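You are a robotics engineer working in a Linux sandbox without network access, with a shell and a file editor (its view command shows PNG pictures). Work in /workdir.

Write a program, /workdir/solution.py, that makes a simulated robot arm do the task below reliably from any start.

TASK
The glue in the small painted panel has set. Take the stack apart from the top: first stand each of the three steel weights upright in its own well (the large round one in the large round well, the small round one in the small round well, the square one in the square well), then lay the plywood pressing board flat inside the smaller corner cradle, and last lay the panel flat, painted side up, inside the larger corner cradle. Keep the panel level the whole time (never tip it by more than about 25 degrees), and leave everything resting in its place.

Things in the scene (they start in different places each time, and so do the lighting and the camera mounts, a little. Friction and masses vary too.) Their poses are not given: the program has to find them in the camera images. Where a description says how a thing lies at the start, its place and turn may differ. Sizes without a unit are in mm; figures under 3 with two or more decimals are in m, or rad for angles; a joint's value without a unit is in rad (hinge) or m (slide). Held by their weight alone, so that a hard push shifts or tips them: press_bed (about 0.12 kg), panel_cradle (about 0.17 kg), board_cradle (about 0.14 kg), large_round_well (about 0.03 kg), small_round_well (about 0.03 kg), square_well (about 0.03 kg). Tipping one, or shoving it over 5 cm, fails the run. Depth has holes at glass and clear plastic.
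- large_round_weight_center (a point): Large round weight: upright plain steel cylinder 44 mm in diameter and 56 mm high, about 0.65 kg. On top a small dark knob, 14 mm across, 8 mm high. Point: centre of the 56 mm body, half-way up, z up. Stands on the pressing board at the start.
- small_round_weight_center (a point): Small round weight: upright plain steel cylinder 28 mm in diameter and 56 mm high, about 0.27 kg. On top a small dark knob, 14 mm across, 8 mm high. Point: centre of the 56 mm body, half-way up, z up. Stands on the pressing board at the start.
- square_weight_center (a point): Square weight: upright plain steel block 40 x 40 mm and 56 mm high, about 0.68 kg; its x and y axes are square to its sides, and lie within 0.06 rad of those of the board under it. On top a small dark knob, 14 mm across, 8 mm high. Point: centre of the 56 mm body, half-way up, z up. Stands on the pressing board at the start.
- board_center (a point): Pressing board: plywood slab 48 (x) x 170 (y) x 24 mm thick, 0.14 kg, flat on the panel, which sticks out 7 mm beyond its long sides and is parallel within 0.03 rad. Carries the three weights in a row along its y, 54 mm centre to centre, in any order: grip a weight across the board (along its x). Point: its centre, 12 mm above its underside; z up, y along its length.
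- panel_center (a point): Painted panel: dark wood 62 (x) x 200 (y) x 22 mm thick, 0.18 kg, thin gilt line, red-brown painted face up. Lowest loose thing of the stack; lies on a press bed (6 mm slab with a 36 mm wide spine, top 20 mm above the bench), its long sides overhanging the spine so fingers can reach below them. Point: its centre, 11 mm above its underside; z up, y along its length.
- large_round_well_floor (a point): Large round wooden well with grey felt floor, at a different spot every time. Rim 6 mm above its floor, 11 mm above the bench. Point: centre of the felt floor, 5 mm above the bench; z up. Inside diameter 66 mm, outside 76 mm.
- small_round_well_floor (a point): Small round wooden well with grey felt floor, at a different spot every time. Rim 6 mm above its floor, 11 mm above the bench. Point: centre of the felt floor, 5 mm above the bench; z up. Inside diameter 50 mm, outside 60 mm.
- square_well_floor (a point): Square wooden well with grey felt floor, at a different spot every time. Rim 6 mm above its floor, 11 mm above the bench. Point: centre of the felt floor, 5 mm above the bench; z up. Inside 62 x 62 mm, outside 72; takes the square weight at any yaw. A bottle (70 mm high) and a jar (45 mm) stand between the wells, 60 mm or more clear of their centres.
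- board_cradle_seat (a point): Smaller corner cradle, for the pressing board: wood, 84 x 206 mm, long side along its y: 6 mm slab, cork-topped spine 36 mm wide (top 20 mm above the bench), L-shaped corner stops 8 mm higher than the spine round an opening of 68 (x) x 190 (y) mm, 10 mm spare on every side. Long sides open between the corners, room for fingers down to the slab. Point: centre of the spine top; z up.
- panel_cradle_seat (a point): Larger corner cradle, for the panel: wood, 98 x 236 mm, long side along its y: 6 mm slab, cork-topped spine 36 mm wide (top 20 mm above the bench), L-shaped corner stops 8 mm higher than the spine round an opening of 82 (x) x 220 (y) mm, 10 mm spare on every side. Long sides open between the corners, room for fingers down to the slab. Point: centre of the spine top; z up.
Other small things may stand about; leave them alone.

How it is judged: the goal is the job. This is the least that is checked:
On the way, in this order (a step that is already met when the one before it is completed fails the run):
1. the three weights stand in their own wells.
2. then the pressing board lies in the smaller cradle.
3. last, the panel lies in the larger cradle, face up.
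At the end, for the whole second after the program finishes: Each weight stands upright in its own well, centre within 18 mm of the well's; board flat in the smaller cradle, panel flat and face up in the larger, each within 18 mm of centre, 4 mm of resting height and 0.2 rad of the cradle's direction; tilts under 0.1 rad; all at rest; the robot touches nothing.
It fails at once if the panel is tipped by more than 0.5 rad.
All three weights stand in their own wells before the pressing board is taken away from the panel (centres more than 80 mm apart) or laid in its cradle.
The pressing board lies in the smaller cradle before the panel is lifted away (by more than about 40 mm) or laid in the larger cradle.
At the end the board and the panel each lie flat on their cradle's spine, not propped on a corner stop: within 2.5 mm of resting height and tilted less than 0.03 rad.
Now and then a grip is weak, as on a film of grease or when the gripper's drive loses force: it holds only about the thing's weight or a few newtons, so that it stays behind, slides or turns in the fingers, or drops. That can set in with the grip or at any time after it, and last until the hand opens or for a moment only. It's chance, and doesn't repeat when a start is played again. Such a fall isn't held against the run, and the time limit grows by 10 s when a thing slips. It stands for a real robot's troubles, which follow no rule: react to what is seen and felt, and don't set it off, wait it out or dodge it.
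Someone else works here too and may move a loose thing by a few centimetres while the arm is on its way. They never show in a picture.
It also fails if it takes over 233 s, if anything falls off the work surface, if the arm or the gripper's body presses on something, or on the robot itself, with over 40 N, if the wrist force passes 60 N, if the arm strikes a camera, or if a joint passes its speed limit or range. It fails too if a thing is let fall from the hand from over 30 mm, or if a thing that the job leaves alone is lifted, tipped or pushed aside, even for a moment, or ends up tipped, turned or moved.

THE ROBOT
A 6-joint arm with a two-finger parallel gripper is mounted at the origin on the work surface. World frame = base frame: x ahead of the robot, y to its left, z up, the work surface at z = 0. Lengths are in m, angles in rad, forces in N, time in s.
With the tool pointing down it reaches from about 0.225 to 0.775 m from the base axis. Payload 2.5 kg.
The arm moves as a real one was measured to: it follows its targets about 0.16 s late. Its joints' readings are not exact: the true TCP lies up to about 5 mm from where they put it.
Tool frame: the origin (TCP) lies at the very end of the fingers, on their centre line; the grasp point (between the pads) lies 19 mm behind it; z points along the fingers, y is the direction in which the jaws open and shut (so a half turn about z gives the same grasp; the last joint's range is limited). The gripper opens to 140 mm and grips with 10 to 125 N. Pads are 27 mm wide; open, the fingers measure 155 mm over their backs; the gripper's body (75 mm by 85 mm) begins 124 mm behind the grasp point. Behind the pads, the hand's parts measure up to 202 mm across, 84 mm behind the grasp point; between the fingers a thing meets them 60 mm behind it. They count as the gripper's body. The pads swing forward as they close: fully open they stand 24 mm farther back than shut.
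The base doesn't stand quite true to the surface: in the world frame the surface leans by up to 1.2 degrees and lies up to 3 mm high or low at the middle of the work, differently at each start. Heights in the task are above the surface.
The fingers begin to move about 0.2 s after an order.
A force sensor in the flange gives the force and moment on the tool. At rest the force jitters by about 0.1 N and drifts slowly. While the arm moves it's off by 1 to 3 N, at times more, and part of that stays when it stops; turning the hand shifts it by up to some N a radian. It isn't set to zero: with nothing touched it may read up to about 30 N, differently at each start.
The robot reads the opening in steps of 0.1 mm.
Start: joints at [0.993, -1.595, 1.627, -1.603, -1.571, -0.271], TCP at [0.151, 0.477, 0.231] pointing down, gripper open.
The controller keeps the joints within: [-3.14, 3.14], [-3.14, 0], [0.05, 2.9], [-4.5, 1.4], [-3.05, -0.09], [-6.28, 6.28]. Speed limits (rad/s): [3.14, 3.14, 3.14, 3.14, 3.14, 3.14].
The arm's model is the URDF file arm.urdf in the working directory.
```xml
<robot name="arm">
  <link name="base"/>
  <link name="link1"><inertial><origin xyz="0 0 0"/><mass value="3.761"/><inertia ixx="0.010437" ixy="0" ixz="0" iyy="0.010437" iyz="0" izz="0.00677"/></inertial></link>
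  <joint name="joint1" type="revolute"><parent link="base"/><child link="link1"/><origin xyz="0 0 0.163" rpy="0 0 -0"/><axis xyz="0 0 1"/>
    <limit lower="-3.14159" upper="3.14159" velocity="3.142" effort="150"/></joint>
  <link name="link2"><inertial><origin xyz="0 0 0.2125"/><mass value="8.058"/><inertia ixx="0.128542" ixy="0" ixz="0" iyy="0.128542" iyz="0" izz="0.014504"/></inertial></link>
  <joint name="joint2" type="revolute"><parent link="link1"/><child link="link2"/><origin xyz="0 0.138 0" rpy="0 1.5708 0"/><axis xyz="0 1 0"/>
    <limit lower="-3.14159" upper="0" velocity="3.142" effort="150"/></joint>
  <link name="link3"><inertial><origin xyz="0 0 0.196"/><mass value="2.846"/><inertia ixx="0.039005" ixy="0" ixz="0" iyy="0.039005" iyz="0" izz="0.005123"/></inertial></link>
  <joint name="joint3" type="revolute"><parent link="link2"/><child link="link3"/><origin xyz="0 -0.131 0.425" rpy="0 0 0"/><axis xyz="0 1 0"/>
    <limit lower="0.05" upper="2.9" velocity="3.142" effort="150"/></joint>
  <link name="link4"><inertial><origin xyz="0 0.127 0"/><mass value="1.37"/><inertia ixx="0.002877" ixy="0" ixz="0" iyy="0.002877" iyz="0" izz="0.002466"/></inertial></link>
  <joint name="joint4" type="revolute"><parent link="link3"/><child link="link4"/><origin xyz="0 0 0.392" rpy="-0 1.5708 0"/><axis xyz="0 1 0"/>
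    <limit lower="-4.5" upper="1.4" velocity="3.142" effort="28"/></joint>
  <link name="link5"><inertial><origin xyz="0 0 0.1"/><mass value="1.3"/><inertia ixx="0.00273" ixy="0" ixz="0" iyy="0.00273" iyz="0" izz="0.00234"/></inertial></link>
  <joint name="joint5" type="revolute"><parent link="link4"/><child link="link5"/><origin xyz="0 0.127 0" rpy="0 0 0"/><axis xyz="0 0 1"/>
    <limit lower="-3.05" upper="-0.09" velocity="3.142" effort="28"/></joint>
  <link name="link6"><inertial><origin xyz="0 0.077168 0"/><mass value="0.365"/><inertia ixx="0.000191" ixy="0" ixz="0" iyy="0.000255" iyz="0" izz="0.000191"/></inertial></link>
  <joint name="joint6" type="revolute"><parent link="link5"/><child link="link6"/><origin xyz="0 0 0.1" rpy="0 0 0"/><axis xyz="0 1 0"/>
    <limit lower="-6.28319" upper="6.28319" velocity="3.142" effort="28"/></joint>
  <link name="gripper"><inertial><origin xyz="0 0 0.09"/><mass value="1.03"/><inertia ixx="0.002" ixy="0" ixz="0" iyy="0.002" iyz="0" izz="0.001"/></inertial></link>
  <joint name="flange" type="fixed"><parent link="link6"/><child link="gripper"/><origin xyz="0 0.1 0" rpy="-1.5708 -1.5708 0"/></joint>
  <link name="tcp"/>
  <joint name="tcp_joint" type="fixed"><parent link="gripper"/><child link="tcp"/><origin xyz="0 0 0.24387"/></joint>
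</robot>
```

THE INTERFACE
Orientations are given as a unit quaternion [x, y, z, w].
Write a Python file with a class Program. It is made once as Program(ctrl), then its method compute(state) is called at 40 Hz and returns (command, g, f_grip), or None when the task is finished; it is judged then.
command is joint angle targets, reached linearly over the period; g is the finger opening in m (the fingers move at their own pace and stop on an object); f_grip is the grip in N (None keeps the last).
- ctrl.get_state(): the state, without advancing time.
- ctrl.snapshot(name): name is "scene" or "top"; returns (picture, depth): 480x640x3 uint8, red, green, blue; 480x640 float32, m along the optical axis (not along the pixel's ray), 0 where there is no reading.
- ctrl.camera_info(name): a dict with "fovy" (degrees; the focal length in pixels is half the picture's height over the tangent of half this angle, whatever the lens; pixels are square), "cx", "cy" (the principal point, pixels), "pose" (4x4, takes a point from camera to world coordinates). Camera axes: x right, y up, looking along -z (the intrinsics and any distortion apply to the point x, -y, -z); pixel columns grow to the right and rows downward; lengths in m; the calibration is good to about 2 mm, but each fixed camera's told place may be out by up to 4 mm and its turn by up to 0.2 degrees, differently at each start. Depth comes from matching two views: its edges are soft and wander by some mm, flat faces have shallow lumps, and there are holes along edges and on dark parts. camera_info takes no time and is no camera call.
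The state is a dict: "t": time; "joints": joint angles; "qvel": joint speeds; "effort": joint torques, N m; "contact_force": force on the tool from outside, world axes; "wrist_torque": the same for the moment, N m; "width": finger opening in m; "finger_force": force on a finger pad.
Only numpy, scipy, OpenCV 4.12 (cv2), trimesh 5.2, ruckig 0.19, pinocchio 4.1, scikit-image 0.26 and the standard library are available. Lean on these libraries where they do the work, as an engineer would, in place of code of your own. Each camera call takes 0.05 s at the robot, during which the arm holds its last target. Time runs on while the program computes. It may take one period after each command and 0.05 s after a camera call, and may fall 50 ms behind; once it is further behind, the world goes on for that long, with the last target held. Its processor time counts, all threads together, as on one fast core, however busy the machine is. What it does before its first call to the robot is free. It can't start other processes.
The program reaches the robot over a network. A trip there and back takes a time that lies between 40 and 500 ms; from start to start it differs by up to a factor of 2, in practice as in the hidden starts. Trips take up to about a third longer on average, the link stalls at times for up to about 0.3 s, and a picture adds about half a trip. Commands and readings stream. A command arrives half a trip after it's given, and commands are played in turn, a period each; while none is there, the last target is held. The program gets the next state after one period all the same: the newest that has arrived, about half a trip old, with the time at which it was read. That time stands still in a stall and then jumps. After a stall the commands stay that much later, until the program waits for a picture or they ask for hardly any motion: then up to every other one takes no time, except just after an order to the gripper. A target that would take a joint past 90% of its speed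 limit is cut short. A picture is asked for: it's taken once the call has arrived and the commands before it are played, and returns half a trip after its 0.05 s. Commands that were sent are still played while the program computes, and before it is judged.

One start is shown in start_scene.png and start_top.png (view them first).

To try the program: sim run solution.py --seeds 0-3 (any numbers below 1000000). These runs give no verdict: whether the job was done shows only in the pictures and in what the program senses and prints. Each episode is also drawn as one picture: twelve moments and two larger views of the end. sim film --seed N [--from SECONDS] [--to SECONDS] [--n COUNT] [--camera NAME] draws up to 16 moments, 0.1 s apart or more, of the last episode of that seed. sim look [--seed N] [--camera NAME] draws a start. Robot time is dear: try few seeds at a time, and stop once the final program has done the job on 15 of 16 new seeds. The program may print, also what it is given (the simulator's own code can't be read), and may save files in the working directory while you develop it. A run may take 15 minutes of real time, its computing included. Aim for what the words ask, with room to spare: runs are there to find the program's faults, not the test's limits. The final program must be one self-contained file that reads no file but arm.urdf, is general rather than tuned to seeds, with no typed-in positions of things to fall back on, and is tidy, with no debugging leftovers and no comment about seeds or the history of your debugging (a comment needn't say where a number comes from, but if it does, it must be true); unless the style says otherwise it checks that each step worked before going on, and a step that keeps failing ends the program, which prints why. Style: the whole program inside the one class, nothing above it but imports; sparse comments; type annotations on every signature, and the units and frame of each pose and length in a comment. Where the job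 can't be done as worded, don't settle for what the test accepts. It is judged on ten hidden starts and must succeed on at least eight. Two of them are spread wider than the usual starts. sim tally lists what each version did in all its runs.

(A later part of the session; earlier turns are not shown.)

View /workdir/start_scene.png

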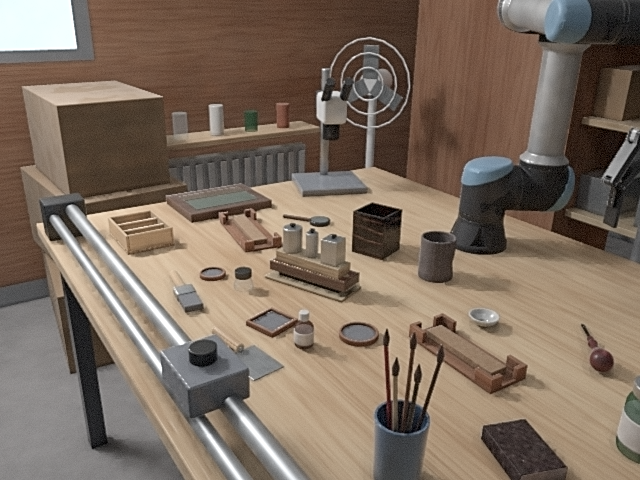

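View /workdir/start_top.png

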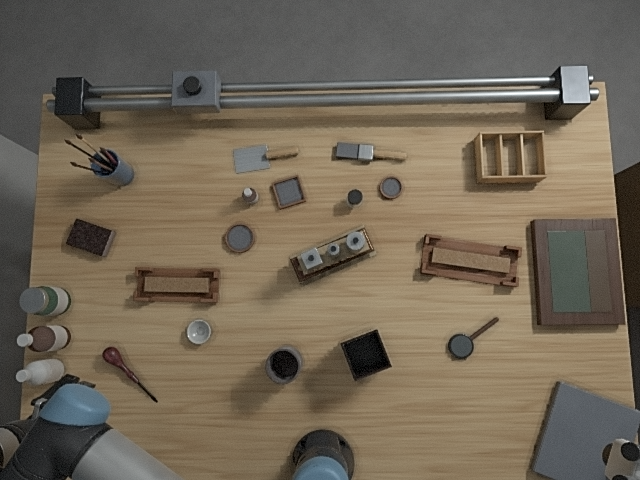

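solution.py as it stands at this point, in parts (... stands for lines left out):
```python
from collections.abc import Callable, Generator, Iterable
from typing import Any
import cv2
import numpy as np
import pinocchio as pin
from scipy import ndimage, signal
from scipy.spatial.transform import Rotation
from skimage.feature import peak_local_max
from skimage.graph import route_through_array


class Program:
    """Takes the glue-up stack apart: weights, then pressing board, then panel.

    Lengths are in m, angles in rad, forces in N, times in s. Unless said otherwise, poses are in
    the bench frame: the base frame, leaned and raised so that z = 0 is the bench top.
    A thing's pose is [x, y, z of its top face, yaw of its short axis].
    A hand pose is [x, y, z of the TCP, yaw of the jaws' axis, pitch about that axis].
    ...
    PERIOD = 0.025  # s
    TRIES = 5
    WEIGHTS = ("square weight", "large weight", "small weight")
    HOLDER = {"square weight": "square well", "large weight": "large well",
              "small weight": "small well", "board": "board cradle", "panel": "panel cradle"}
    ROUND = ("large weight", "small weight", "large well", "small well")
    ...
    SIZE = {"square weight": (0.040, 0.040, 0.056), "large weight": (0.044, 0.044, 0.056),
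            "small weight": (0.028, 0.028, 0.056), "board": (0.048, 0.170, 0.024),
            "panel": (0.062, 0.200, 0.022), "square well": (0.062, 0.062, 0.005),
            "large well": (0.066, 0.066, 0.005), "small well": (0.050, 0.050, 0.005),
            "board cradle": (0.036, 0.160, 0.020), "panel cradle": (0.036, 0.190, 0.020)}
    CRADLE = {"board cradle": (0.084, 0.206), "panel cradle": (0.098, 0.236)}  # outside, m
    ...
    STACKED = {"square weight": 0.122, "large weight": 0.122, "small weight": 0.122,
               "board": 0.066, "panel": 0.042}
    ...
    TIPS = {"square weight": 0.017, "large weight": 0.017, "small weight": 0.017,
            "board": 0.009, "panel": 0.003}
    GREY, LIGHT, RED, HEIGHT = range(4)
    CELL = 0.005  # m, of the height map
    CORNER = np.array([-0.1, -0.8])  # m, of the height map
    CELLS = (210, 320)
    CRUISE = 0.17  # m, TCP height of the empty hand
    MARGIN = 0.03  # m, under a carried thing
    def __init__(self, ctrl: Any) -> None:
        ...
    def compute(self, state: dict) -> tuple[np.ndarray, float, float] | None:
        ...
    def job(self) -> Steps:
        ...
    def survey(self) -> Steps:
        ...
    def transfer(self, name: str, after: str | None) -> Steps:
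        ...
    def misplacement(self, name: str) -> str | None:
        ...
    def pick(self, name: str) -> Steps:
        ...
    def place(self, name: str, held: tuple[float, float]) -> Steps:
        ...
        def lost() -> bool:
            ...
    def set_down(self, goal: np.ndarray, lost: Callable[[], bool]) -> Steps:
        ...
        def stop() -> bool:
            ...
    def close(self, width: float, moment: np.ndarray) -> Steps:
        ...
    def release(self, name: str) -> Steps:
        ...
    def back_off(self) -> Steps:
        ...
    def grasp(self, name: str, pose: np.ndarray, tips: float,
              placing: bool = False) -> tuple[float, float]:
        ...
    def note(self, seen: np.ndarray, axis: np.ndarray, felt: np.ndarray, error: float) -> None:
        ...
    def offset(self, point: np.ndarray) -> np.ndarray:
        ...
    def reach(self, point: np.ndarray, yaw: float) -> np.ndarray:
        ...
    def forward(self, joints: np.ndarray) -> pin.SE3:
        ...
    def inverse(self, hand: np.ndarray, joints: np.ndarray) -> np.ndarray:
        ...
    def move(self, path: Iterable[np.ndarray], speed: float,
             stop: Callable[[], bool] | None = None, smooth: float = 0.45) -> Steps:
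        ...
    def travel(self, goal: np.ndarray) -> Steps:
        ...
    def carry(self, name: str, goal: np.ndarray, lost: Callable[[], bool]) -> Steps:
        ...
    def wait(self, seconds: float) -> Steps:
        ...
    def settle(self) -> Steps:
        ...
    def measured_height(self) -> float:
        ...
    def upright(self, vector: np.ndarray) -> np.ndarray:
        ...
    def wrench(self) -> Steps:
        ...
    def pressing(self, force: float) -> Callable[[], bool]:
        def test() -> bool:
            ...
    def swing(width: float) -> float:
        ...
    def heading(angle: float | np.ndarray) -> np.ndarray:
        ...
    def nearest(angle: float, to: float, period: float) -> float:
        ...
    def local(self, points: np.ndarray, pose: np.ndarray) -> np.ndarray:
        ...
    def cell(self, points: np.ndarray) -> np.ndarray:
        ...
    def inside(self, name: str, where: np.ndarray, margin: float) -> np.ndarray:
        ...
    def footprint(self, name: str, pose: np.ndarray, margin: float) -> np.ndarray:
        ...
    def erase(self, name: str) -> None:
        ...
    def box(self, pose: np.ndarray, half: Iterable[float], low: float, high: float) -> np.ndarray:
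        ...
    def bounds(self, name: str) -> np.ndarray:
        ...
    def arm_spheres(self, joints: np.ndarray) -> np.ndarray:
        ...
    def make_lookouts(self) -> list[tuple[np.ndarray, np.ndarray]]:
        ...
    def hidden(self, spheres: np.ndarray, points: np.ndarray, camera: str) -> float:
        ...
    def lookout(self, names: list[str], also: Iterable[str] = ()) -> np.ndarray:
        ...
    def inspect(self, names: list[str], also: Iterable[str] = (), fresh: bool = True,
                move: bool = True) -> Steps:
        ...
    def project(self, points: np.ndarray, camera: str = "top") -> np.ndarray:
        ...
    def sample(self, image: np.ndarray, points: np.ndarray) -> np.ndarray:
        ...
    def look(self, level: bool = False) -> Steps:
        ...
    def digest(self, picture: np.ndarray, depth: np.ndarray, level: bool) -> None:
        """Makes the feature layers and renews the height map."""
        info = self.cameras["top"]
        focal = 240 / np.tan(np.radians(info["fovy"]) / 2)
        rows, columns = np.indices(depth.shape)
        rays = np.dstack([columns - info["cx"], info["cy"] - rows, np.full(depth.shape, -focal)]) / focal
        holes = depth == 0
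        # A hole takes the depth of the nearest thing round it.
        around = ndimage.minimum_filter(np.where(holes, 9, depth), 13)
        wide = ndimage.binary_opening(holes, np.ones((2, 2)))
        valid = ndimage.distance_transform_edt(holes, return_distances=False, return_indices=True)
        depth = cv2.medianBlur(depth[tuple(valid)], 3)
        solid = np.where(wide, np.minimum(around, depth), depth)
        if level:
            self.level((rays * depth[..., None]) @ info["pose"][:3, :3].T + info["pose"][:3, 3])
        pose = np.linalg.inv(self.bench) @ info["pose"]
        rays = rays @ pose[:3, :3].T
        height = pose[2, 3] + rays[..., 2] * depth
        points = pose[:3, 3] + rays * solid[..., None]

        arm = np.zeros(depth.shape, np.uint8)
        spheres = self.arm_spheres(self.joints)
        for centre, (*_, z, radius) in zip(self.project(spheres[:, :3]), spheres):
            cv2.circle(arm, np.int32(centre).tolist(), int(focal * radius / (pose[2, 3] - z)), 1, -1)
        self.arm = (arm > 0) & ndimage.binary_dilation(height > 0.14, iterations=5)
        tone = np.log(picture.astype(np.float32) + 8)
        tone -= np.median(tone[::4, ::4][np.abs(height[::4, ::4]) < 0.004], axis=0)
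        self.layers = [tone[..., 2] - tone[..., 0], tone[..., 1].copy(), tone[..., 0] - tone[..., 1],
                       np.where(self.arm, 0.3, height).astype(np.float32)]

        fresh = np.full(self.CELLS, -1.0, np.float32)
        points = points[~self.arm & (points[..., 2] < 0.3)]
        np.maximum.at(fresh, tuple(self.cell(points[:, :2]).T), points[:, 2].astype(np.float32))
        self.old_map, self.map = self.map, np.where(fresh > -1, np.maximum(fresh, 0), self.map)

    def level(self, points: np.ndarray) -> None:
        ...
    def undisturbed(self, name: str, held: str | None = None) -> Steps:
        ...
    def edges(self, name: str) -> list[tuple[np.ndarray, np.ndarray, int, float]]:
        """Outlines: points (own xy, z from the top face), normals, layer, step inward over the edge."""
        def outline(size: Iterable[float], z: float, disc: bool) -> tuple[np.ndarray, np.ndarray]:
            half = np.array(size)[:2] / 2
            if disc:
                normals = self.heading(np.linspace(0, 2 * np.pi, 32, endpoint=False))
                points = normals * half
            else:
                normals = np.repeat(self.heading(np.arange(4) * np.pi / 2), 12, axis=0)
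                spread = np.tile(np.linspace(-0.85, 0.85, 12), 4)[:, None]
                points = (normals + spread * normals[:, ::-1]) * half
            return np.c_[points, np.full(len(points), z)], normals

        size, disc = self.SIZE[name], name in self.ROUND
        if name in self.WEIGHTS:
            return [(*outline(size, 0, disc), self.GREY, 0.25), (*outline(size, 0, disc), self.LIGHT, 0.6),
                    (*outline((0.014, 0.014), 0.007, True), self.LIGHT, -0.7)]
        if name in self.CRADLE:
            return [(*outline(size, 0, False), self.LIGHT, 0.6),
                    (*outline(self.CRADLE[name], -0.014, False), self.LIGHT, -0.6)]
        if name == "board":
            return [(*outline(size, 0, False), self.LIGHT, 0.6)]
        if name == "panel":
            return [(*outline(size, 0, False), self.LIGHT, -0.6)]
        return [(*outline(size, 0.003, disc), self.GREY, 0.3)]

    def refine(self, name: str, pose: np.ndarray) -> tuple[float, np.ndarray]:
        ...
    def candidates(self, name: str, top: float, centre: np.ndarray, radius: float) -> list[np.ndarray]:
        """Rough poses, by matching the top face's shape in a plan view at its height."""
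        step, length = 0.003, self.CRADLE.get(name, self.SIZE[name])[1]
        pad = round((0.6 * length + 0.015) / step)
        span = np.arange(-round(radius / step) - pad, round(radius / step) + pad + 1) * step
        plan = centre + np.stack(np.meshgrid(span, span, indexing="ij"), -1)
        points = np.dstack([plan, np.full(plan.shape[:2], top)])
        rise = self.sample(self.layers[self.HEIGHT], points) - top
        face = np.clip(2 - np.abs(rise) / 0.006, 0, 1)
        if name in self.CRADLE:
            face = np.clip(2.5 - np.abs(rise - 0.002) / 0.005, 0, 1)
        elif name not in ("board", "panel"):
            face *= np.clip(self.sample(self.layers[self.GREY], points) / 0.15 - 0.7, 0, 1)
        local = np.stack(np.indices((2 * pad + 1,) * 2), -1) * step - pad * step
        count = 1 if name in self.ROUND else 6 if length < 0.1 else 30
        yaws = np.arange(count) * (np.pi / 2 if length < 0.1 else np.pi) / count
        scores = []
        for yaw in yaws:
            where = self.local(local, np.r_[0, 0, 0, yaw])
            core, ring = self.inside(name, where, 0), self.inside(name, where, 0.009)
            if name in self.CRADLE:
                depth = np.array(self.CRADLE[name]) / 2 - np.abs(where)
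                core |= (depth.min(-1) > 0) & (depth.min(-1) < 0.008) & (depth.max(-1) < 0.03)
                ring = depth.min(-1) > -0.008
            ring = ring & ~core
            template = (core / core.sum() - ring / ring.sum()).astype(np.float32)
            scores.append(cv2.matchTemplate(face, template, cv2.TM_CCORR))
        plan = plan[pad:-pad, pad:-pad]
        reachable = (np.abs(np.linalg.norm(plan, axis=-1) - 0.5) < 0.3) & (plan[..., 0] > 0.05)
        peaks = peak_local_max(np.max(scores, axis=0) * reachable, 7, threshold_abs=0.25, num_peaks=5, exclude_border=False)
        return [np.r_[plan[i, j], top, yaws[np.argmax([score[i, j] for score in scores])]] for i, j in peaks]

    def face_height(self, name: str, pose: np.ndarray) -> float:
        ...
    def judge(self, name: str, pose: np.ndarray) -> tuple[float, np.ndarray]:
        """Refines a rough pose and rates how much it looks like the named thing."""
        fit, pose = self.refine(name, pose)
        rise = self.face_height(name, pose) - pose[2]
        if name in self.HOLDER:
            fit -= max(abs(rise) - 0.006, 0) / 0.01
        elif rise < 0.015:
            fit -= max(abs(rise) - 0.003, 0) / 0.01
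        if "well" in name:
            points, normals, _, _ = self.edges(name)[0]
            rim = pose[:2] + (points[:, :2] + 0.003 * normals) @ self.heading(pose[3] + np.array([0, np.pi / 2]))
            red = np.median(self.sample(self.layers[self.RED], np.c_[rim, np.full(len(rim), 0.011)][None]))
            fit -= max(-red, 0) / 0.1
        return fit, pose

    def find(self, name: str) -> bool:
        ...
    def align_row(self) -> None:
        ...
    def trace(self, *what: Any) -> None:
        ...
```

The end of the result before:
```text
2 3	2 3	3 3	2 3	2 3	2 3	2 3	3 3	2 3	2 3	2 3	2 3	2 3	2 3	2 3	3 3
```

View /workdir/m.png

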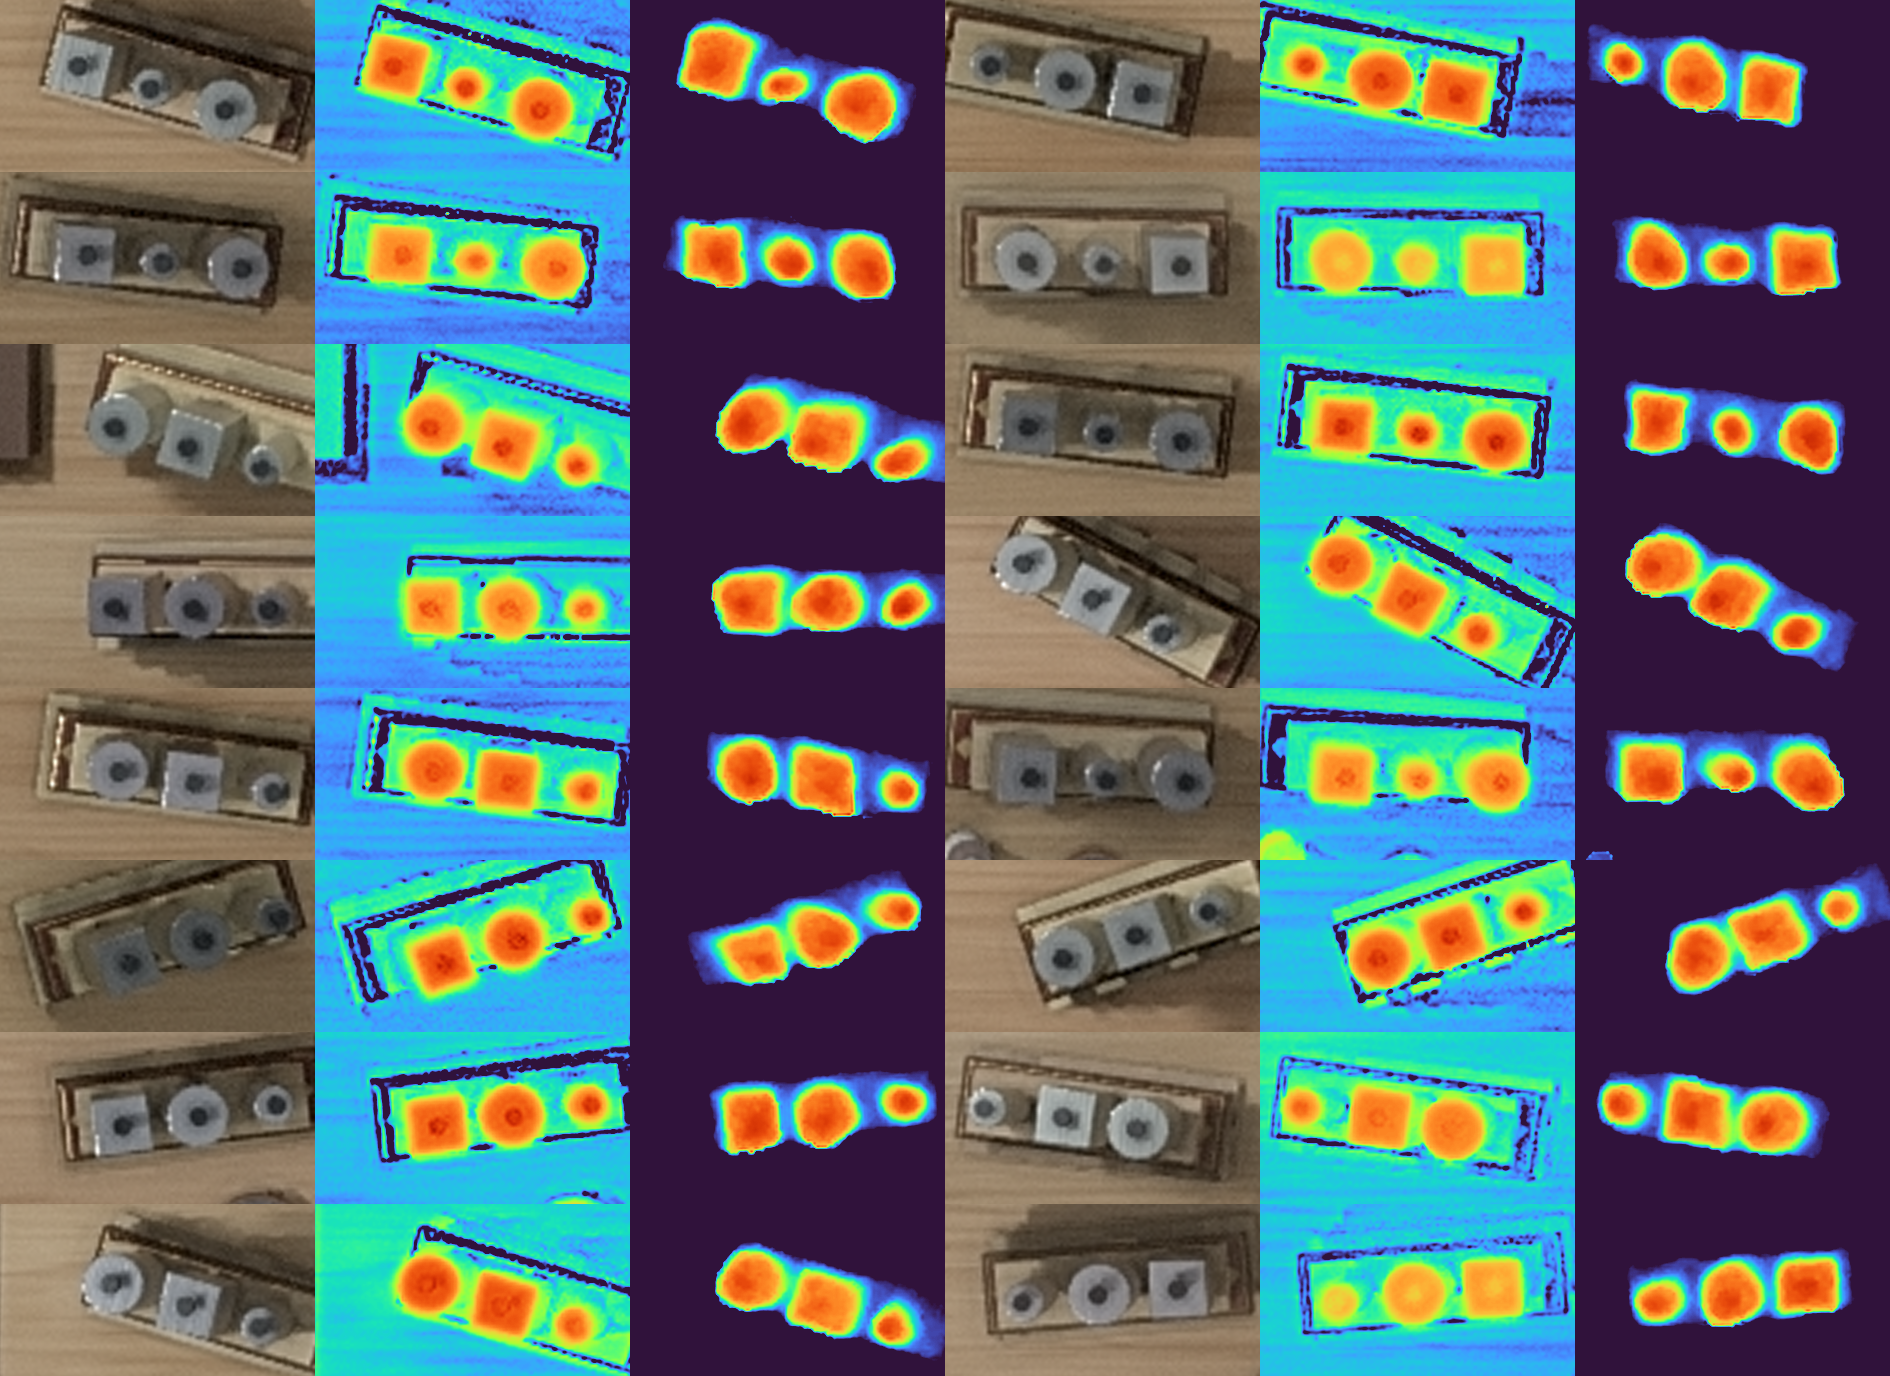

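```bash
cd /workdir; python - <<'E'
s=open('solution.py').read()
s=s.replace('''        self.layers = [tone[..., 2] - tone[..., 0], tone''','''        grey = np.clip((tone[..., 2] - tone[..., 0] - 0.05) / 0.33, 0, 1)
        self.layers = [grey, tone''')
s=s.replace('''[(*outline(size, 0, disc), self.GREY, 0.25), (*outline(size, 0, disc), self.LIGHT, 0.6),
                    (*outline((0.014, 0.014), 0.007, True), self.LIGHT, -0.7)]''','''[(*outline(np.subtract(size, 0.002), 0, disc), self.GREY, 0.45),
                    (*outline((0.014, 0.014), 0.006, True), self.LIGHT, -0.6)]''')
s=s.replace("[(*outline(size, 0.003, disc), self.GREY, 0.3)]","[(*outline(np.subtract(size, 0.003), 0.003, disc), self.GREY, 0.6)]")
s=s.replace("np.clip(self.sample(self.layers[self.GREY], points) / 0.15 - 0.7, 0, 1)","self.sample(self.layers[self.GREY], points)")
s=s.replace('''        if "well" in name:
''','''        if name in self.WEIGHTS and pose[2] > 0.11 or "well" in name and rise < 0.015:
            # A square's corners stand out of a ring on which a disc is the same all round.
            angles = np.linspace(0, 2 * np.pi, 48, endpoint=False)
            ring = pose[:2] + (0.033 if "well" in name else 0.0215) * self.heading(angles)
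            grey = self.sample(self.layers[self.GREY], np.c_[ring, np.full(48, pose[2])][None])[0]
            corners = abs(np.mean(grey * np.exp(4j * angles)))
            fit -= 6 * max(corners - 0.05 if name in self.ROUND else 0.09 - corners, 0)
        if "well" in name:
''')
s=s.replace("(points[:, :2] + 0.003 * normals)","(points[:, :2] + 0.004 * normals)")
open('solution.py','w').write(s)
E
OMP_NUM_THREADS=1 python off.py
```

View /workdir/m.png

```text
3017582 0.05 0.46 sqwei 0.89/0.46  lawei 0.96/0.33  smwei 0.89/0.50  sqwel 0.60/0.08  lawel 0.78/0.26  smwel 0.83/-0.42  bocra 0.59/0.40  pacra 0.50/0.38 rep 0.4 [ 51.  54. 106.]
3118129 0.06 0.46 sqwei 0.81/0.37  lawei 0.91/0.35  smwei 0.84/0.48  sqwel 0.74/-0.02  lawel 0.80/0.25  smwel 0.80/-0.38  bocra 0.54/0.33  pacra 0.57/0.36 rep 0.3 [ 53.  53. 106.]
3128795 0.06 0.47 sqwei 0.82/0.37  lawei 0.91/0.30  smwei 0.73/0.49  sqwel 0.73/0.06  lawel 0.79/-0.08  smwel 0.78/-0.43  bocra 0.56/0.32  pacra 0.55/0.34 rep 0.4 [ 51.  55. 107.]
3152996 0.06 0.48 sqwei 0.87/0.25  lawei 0.82/0.35  smwei 0.72/0.45  sqwel 0.56/-0.11  lawel 0.61/0.06  smwel 0.59/-0.18  bocra 0.43/0.36  pacra 0.50/0.29 rep 0.6 [ 53.  54. 107.]
3168420 0.06 0.49 sqwei 0.84/0.29  lawei 0.88/0.48  smwei 0.80/0.51  sqwel 0.64/-0.03  lawel 0.74/0.01  smwel 0.66/-0.31  bocra 0.57/0.45  pacra 0.53/0.40 rep 0.4 [ 52.  52. 105.]
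3187063 0.06 0.49 sqwei 0.77/0.33  lawei 0.89/0.45  smwei 0.82/0.47  sqwel 0.74/0.02  lawel 0.78/0.25  smwel 0.71/-0.31  bocra 0.68/0.42  pacra 0.51/0.46 rep 0.3 [ 53.  53. 107.]
3247292 0.06 0.52 sqwei 0.85/0.34  lawei 0.89/0.45  smwei 0.75/0.51  sqwel 0.74/0.02  lawel 0.73/-0.14  smwel 0.75/-0.34  bocra 0.59/0.40  pacra 0.56/0.40 rep 0.3 [ 52.  54. 107.]
3298854 0.06 0.51 sqwei 0.85/0.34  lawei 0.91/0.33  smwei 0.81/0.46  sqwel 0.64/-0.04  lawel 0.70/0.30  smwel 0.71/-0.45  bocra 0.53/0.34  pacra 0.60/0.40 rep 0.3 [ 53.  54. 107.]
3302360 0.06 0.50 sqwei 0.79/0.25  lawei 0.83/0.32  smwei 0.65/0.40  sqwel 0.70/0.08  lawel 0.70/0.26  smwel 0.69/-0.40  bocra 0.42/0.32  pacra 0.31/0.29 rep 0.5 [ 52.  53. 106.]
3335082 0.07 0.52 sqwei 0.83/0.29  lawei 0.86/0.47  smwei 0.78/0.51  sqwel 0.65/0.01  lawel 0.71/0.24  smwel 0.70/-0.29  bocra 0.50/0.42  pacra 0.58/0.35 rep 0.5 [ 52.  55. 107.]
3340034 0.06 0.51 sqwei 0.74/0.26  lawei 0.82/0.33  smwei 0.77/0.41  sqwel 0.72/0.01  lawel 0.74/0.27  smwel 0.74/-0.32  bocra 0.57/0.46  pacra 0.64/0.40 rep 0.4 [ 52.  55. 108.]
3391325 0.06 0.47 sqwei 0.88/0.34  lawei 0.95/0.45  smwei 0.76/0.50  sqwel 0.56/-0.01  lawel 0.73/0.36  smwel 0.66/-0.14  bocra 0.51/0.42  pacra 0.50/0.34 rep 0.5 [ 53.  53. 106.]
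3524182 0.06 0.50 sqwei 0.94/0.37  lawei 0.96/0.41  smwei 0.93/0.51  sqwel 0.74/-0.01  lawel 0.81/0.32  smwel 0.80/0.03  bocra 0.53/0.39  pacra 0.59/0.37 rep 0.3 [ 53.  54. 107.]
3628770 0.06 0.50 sqwei 0.86/0.27  lawei 0.85/0.26  smwei 0.82/0.40  sqwel 0.69/0.02  lawel 0.77/0.25  smwel 0.73/-0.24  bocra 0.50/0.30  pacra 0.46/0.32 rep 0.3 [ 51.  55. 107.]
3670296 0.06 0.50 sqwei 0.73/0.26  lawei 0.81/0.37  smwei 0.72/0.46  sqwel 0.67/-0.01  lawel 0.80/0.10  smwel 0.68/-0.16  bocra 0.44/0.25  pacra 0.42/0.32 rep 0.6 [ 52.  53. 106.]
3695197 0.06 0.51 sqwei 0.87/0.38  lawei 0.91/0.29  smwei 0.79/0.51  sqwel 0.65/-0.08  lawel 0.66/0.27  smwel 0.64/-0.38  bocra 0.46/0.26  pacra 0.37/0.32 rep 0.3 [ 53.  55. 108.]
```

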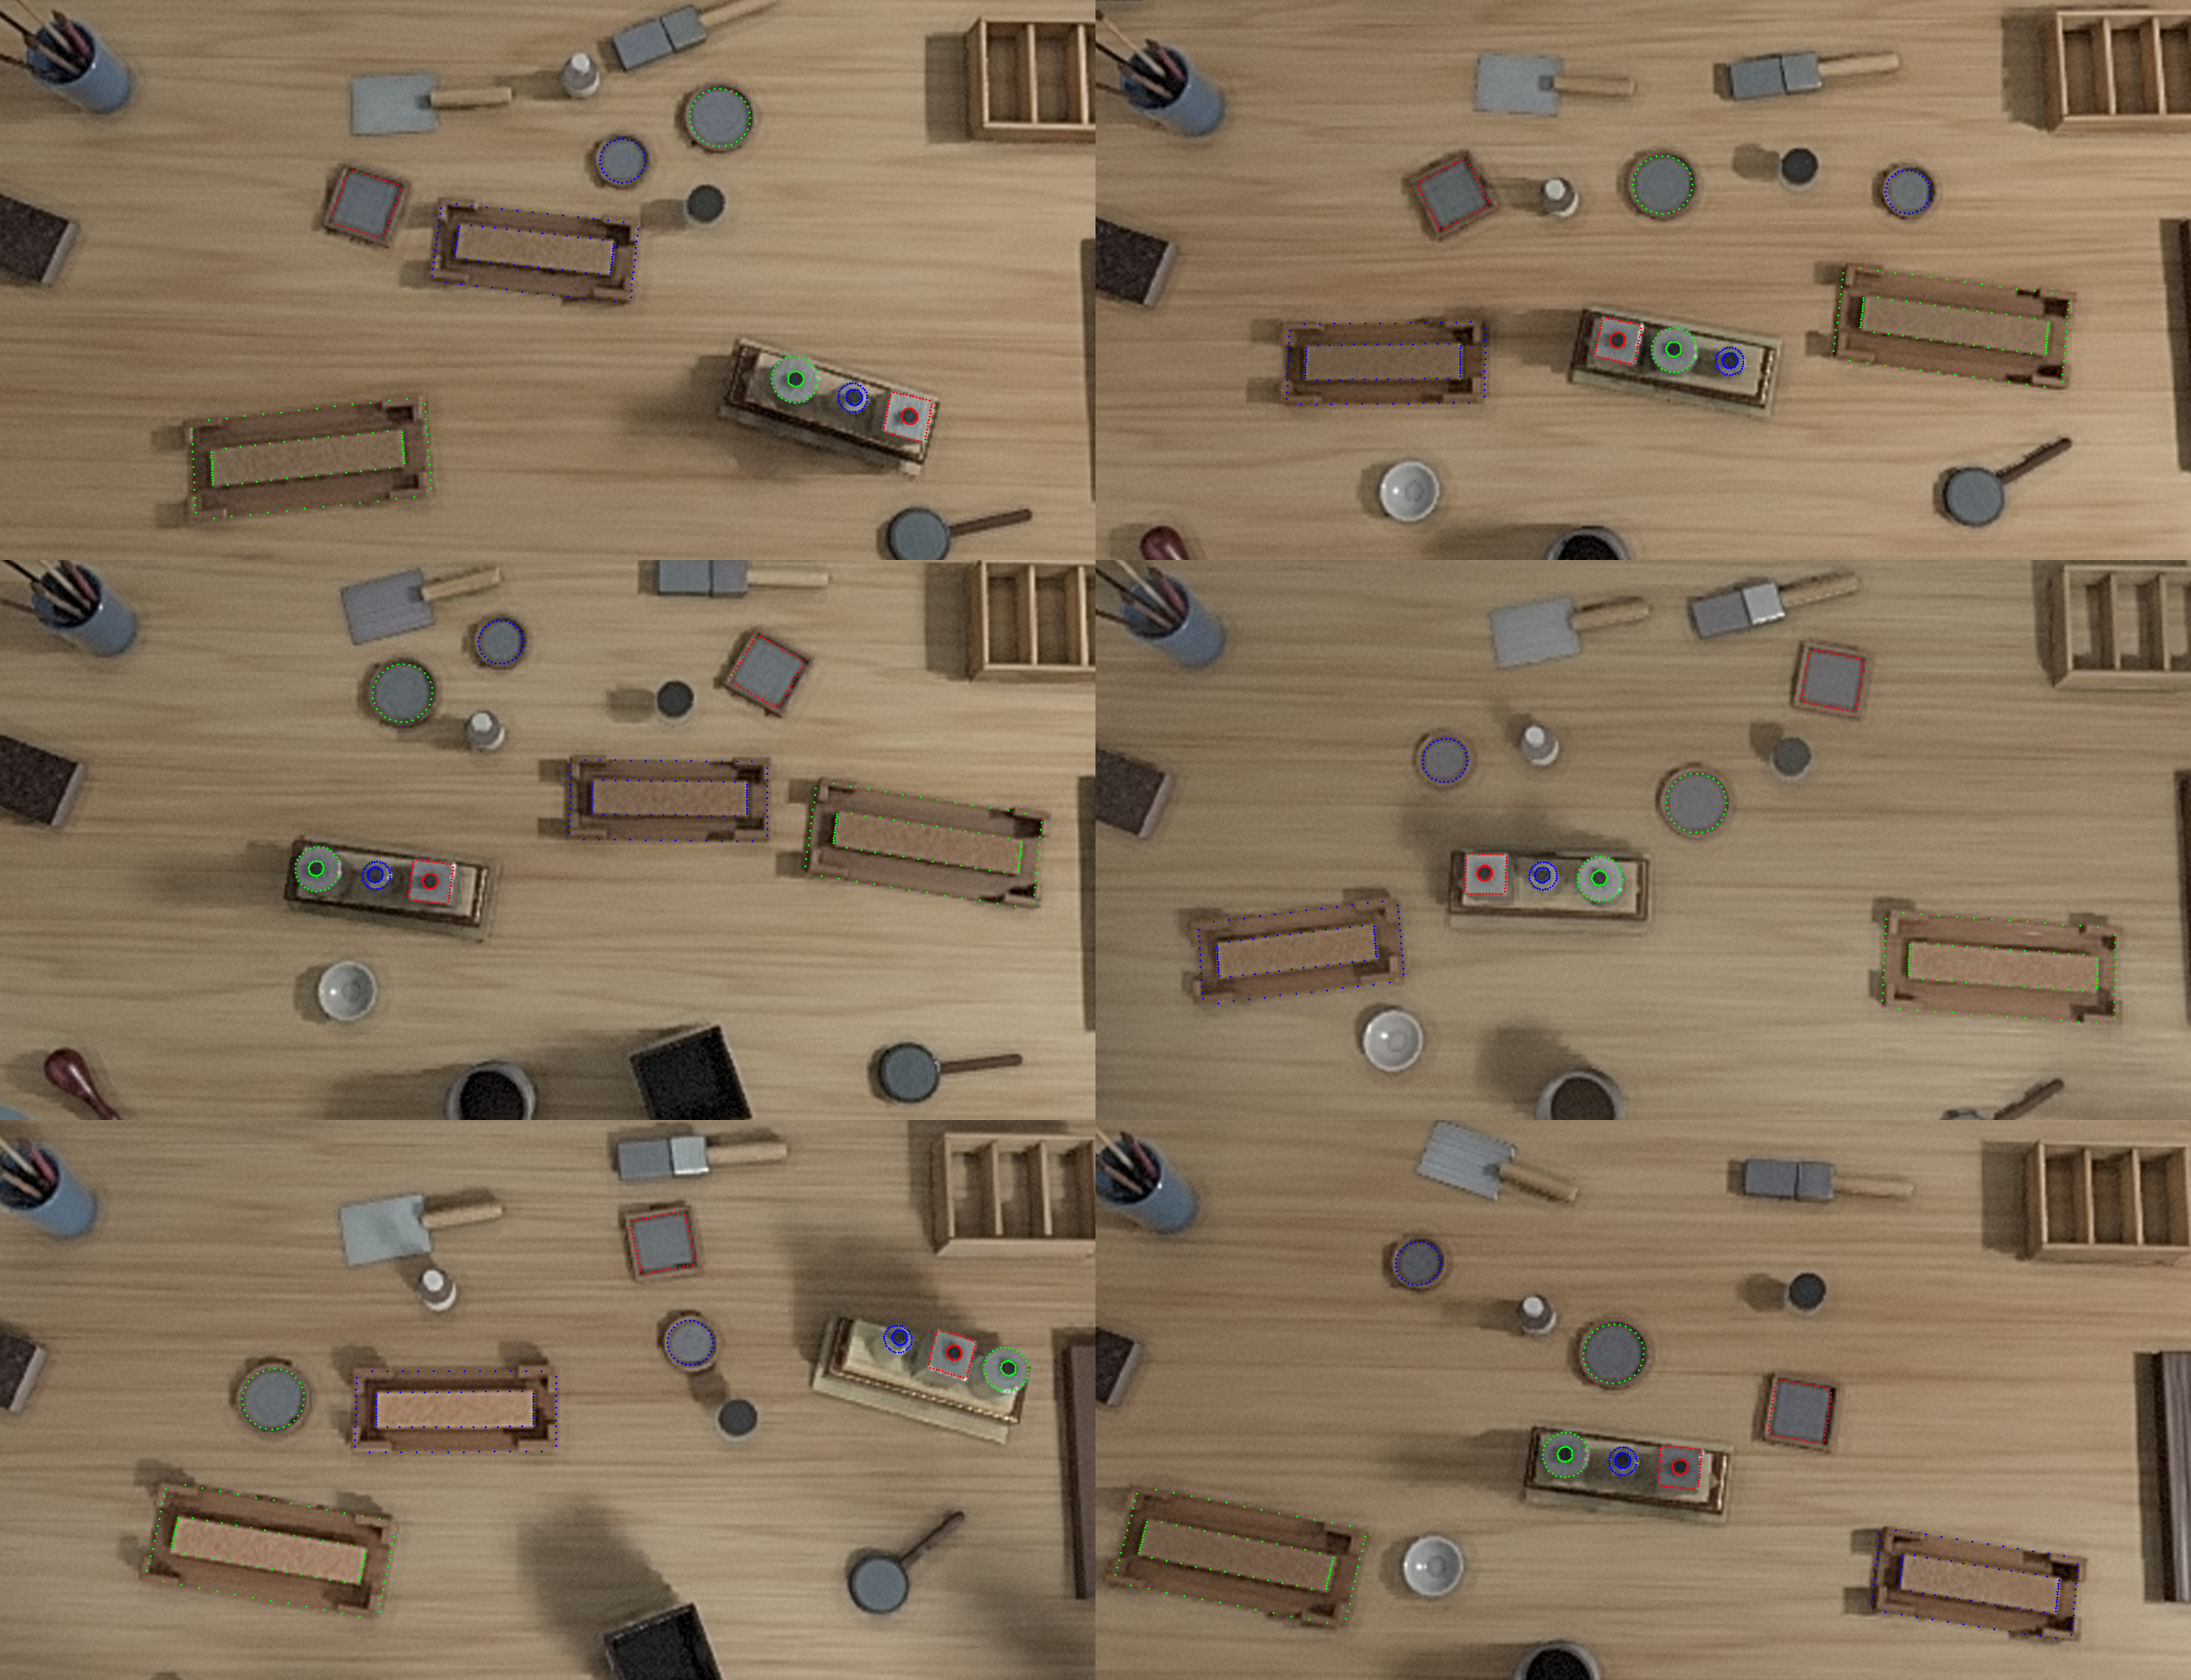

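```bash
cd /workdir; python - <<'E'
s=open('solution.py').read()
s=s.replace('''        if "well" in name:
            points''','''        if name in self.CRADLE:
            half = np.array(self.CRADLE[name]) / 2
            stops = [self.box(pose, half - inset, 0.028, 0.028) for inset in ([0.004, 0.004], [0.012, 0.004], [0.004, 0.014])]
            beyond = [self.box(pose, half + outset, 0.028, 0.028) for outset in ([0.006, -0.004], [-0.004, 0.012])]
            tall, low = (np.minimum(self.sample(self.layers[self.HEIGHT], np.array(spots)), 0.028).mean() for spots in (stops, beyond))
            fit += (tall - low - 0.008) / 0.025
        if "well" in name:
            points''')
open('solution.py','w').write(s)
E
OMP_NUM_THREADS=1 python off.py | cut -c1-8,120-160
cat > mk.sh <<'E'
sed 's/^class Program:/class Base:/' solution.py > dev.py; cat ${1:-devtail.py} >> dev.py
E
cat > devtail.py <<'E'


import pickle, os
np.set_printoptions(precision=4,suppress=True,linewidth=200)
class Program(Base):
    def __init__(s, ctrl):
        super().__init__(ctrl); s.log=[]; s.ev=[]; s.key=int(abs(s.cameras['top']['pose'][0][3])*1e7); print('key',s.key); s.said=0
    def say(s,*a): print('%6.1f'%s.state['t'],*a)
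    def digest(s,p,d,l):
        s.ev.append(('look',s.state['t'],p,d.astype(np.float32),s.joints.copy(),{k:v.copy() for k,v in s.poses.items()},s.reference[0])); super().digest(p,d,l)
        if l: s.say('lag %.2f lift %.4f'%(s.lag,s.lift))
    def find(s,n):
        old=s.poses.get(n); old=None if old is None else old.copy(); r=super().find(n)
        s.ev.append(('found',s.state['t'],n,s.poses.get(n,np.zeros(4)).copy()))
        if old is not None:
            d=(s.poses[n]-old)*[1e3,1e3,1e3,1]
            if not r or abs(d[:3]).max()>1.5 or s.fits[0]<.4: s.say(' find',n,r,np.round(s.fits[:2],2),'moved',d.round(1))
        return r
    def misplacement(s,n):
        s.say('PLACED',n,(s.local(s.poses[n][:2],s.poses[s.HOLDER[n]])*1e3).round(1),'turn %.3f'%(s.nearest(s.poses[n][3]-s.poses[s.HOLDER[n]][3],0,np.pi/2)),'h %.1f'%((s.face_height(n,s.poses[n])-s.poses[n][2])*1e3)); return super().misplacement(n)
    def note(s,seen,axis,felt,err):
        s.say('  note %.0f axis %s val %.1f pred %.1f'%(err*1e3,axis.round(1),axis@(felt-seen)*1e3,axis@s.offset(seen)*1e3)); super().note(seen,axis,felt,err)
    def set_down(s,*a):
        k=len(s.log); r=yield from super().set_down(*a)
        s.say(' down early',r and round(r*1e3,1),'w %.1f'%(s.state['width']*1e3)); s.k=k; return r
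    def release(s,n):
        yield from super().release(n)
        if hasattr(s,'k'): s.say('  peak %.1f'%(max(l[0]['contact_force'][2] for l in s.log[s.k:])-s.tare))
    def trace(s,w,*a):
        if w=='find': s.fits=sorted([f for f,_ in a[1]])[::-1] or [0]
        if w=='pick': s.say(' pick',a[0],'gap %.1f load %.2f across %.1f w %.1f ff %.1f'%(a[1]*1e3,a[2],a[4]@[a[3][1],-a[3][0]]/a[2]*1e3,s.state['width']*1e3,s.state['finger_force']))
        if w=='same': s.say('  same',a[0],a[1],'%.2f'%a[2]); s.ev.append(('same',s.state['t'],a[0],s.reference[0],a[3],a[4],a[2]))
    def compute(s,st):
        r=super().compute(st); s.log.append((st,s.hand.copy(),s.opening,s.grip))
        if r is None or st['t']>225 and not s.said:
            s.said=1; pickle.dump(dict(log=s.log,ev=s.ev,top_info=s.cameras['top'],scene_info=s.cameras['scene'],state=s.log[0][0]),open(f'/workdir/data/r_{s.key}.pkl','wb'))
        return r
E
sh mk.sh; time sim run dev.py --seeds 0
```

```text
3017582   bocra 1.04/0.30  pacra 1.01/0.30 rep 0.
3118129 8  bocra 1.00/0.19  pacra 1.09/0.23 rep 0
3128795 3  bocra 0.99/0.14  pacra 0.98/0.20 rep 0
3152996 8  bocra 0.89/0.18  pacra 0.96/0.26 rep 9
3168420 1  bocra 0.91/0.64  pacra 0.92/0.27 rep 0
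3187063   bocra 1.13/0.23  pacra 0.98/0.30 rep 0.
3247292 4  bocra 1.81/1.01  pacra 0.93/0.31 rep 9
3298854 5  bocra 0.91/0.13  pacra 0.92/0.29 rep 0
3302360   bocra 0.83/0.18  pacra 0.80/0.13 rep 0.
3335082   bocra 0.87/0.23  pacra 1.04/0.26 rep 0.
3340034   bocra 0.97/0.25  pacra 1.07/0.20 rep 0.
3391325 4  bocra 0.91/0.17  pacra 0.96/0.22 rep 0
3524182   bocra 0.94/0.20  pacra 0.96/0.32 rep 0.
3628770   bocra 0.89/0.22  pacra 0.86/0.27 rep 0.
3670296 6  bocra 3.94/0.86  pacra 0.84/0.22 rep 0
3695197 8  bocra 0.86/0.06  pacra 0.74/0.18 rep 0
seed 0: stopped at 1.11 s: the program stopped with an error, or used up its computing time (1.11 s, 0.11 s of it while the program computed)
  peaks (forces smoothed over 0.04 s; joint_speed as a share of its limit): {'wrist_N': 0.33, 'joint_speed': 0.0}
  printed:
    Traceback (most recent call last):
      File "/workdir/dev.py", line 812, in compute
        r=super().compute(st); s.log.append((st,s.hand.copy(),s.opening,s.grip))
      File "/workdir/dev.py", line 75, in compute
        next(self.steps)
        ~~~~^^^^^^^^^^^^
      File "/workdir/dev.py", line 89, in job
        yield from self.transfer(name, after)
      File "/workdir/dev.py", line 112, in transfer
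        yield from self.inspect([name, holder], fresh=False)
      File "/workdir/dev.py", line 528, in inspect
        names = [name for name in names if not self.find(name)]
                                               ~~~~~~~~~^^^^^^
      File "/workdir/dev.py", line 791, in find
        old=s.poses.get(n); old=None if old is None else old.copy(); r=super().find(n)
                                                                       ~~~~~~~~~~~~^^^
      File "/workdir/dev.py", line 756, in find
        rough = [last, *self.candidates(name, last[2], last[:2], 0.08)]
                        ~~~~~~~~~~~~~~~^^^^^^^^^^^^^^^^^^^^^^^^^^^^^^^
      File "/workdir/dev.py", line 709, in candidates
        scores.append(cv2.matchTemplate(face, template, cv2.TM_CCORR))
                      ~~~~~~~~~~~~~~~~~^^^^^^^^^^^^^^^^^^^^^^^^^^^^^^
    cv2.error: OpenCV(4.12.0) /io/opencv/modules/imgproc/src/templmatch.cpp:1168: error: (-215:Assertion failed) (depth == CV_8U || depth == CV_32F) && type == _templ.type() && _img.dims() <= 2 in function 'matchTemplate'
    
    key 3298854
       0.0 lag 0.68 lift -0.0008
seed 0 drawn, picture: /workdir/pics/film_18_0.png
1 run

real	0m5.046s
user	0m0.028s
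sys	0m0.000s
```

```bash
cd /workdir; sed -i 's/np.minimum(self.sample(self.layers\[self.HEIGHT\], np.array(spots)), 0.028)/np.clip(self.sample(self.layers[self.HEIGHT], np.array(spots)), 0, 0.028)/; s/cv2.matchTemplate(face, /cv2.matchTemplate(face.astype(np.float32), /' solution.py; OMP_NUM_THREADS=1 python off.py | sed 's/ .*bocra/ bocra/'; sh mk.sh; time sim run dev.py --seeds 0
```

```text
3017582 bocra 1.03/0.29  pacra 0.98/0.28 rep 0.4 [ 51.  54. 106.]
3118129 bocra 0.97/0.19  pacra 1.08/0.21 rep 0.3 [ 53.  53. 106.]
3128795 bocra 0.98/0.12  pacra 0.98/0.20 rep 0.4 [ 51.  55. 107.]
3152996 bocra 0.88/0.16  pacra 0.92/0.25 rep 0.6 [ 53.  54. 107.]
3168420 bocra 0.89/0.41  pacra 0.91/0.27 rep 0.4 [ 52.  52. 105.]
3187063 bocra 1.13/0.22  pacra 0.97/0.31 rep 0.3 [ 53.  53. 107.]
3247292 bocra 0.98/0.33  pacra 0.91/0.27 rep 0.3 [ 52.  54. 107.]
3298854 bocra 0.91/0.10  pacra 0.90/0.27 rep 0.3 [ 53.  54. 107.]
3302360 bocra 0.82/0.15  pacra 0.77/0.13 rep 0.5 [ 52.  53. 106.]
3335082 bocra 0.85/0.23  pacra 1.02/0.25 rep 0.5 [ 52.  55. 107.]
3340034 bocra 0.95/0.25  pacra 1.06/0.19 rep 0.4 [ 52.  55. 108.]
3391325 bocra 0.90/0.17  pacra 0.95/0.21 rep 0.5 [ 53.  53. 106.]
3524182 bocra 0.94/0.19  pacra 0.96/0.32 rep 0.3 [ 53.  54. 107.]
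3628770 bocra 0.89/0.21  pacra 0.84/0.28 rep 0.3 [ 51.  55. 107.]
3670296 bocra 0.84/0.14  pacra 0.79/0.21 rep 0.6 [ 52.  53. 106.]
3695197 bocra 0.84/0.06  pacra 0.73/0.20 rep 0.3 [ 53.  55. 108.]
seed 0: ran (107.82 s, 0.86 s of it while the program computed)
  peaks (forces smoothed over 0.04 s; joint_speed as a share of its limit): {'wrist_N': 26.08, 'joint_speed': 0.36}
  printed:
    key 3298854
       0.0 lag 0.68 lift -0.0008
       5.7   same square weight 583 0.97
      10.4   note 1 axis [ 0.9 -0.5] val -2.9 pred 0.0
      11.7   note 3 axis [0.5 0.9] val -1.0 pred -0.0
      11.7  pick square weight gap -2.9 load 8.51 across -0.7 w 39.3 ff 24.4
      15.5   same square well 354 0.95
      18.0  down early 5.8 w 39.3
      18.6   peak 33.7
      21.5  find square well True [0.47] moved [ 2. -2.  0.  0.]
    square weight: met its support too high
      23.4   same square weight 579 0.99
      28.3   note 1 axis [0.5 0.8] val -7.2 pred -0.9
      29.9   note 3 axis [-0.8  0.5] val 3.1 pred 2.1
      29.9  pick square weight gap -6.2 load 8.80 across -0.7 w 39.4 ff 22.1
      31.3   same square well 548 0.78
      35.6  down early 0.4 w 39.4
      36.3   peak 17.9
      39.2  find square well True [0.52] moved [2.3 1.5 0.  0.1]
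      39.2 PLACED square weight [-3.2  0.5] turn -0.053 h -3.2
      39.2   note 1 axis [0.5 0.9] val -5.5 pred -6.3
      42.4   same large weight 452 1.00
      47.2   note 1 axis [ 0.9 -0.5] val -3.6 pred -2.8
      48.6   note 3 axis [0.5 0.9] val -0.7 pred -4.5
      48.6  pick large weight gap -0.8 load 6.58 across -0.3 w 43.2 ff 22.2
      55.7   same large well 917 0.99
      59.9  down early -0.1 w 43.2
      60.4   peak 11.9
      63.9  find large weight True [0.8 0.8] moved [-2.3  1.2  0.   0. ]
      63.9  find large well True [0.76] moved [0.8 2.3 0.  0. ]
      63.9 PLACED large weight [-3.1 -1.1] turn -0.524 h -0.7
      63.9   note 1 axis [ 0.9 -0.5] val -0.1 pred -2.6
      65.3   same small weight 494 0.99
      70.2   note 1 axis [ 0.9 -0.5] val -3.7 pred -3.1
      71.5  pick small weight gap -0.6 load 3.06 across -0.4 w 27.1 ff 19.4
      75.8   same small well 476 0.03
      81.0  find small well True [0.69 0.68] moved [ 3.  11.5  0.   0. ]
      85.1   same small well 472 -0.11
      90.4  find small well True [0.72 0.72] moved [3.7 9.  0.  0. ]
      95.6  down early 26.7 w 24.3
      96.2   peak 4.8
      99.7  find small weight False [-0.41 -3.29] moved [0. 0. 0. 0.]
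      99.7  find small well True [0.32 0.24] moved [ 4.5 12.   0.   0. ]
     102.2  find small weight False [-1.13 -4.4 ] moved [0. 0. 0. 0.]
     106.3  find small weight False [ 0.26 -3.95] moved [0. 0. 0. 0.]
    Stopped: cannot find the small weight
seed 0 drawn, picture: /workdir/pics/film_19_0.png
1 run

real	2m4.585s
user	0m0.017s
sys	0m0.013s
```

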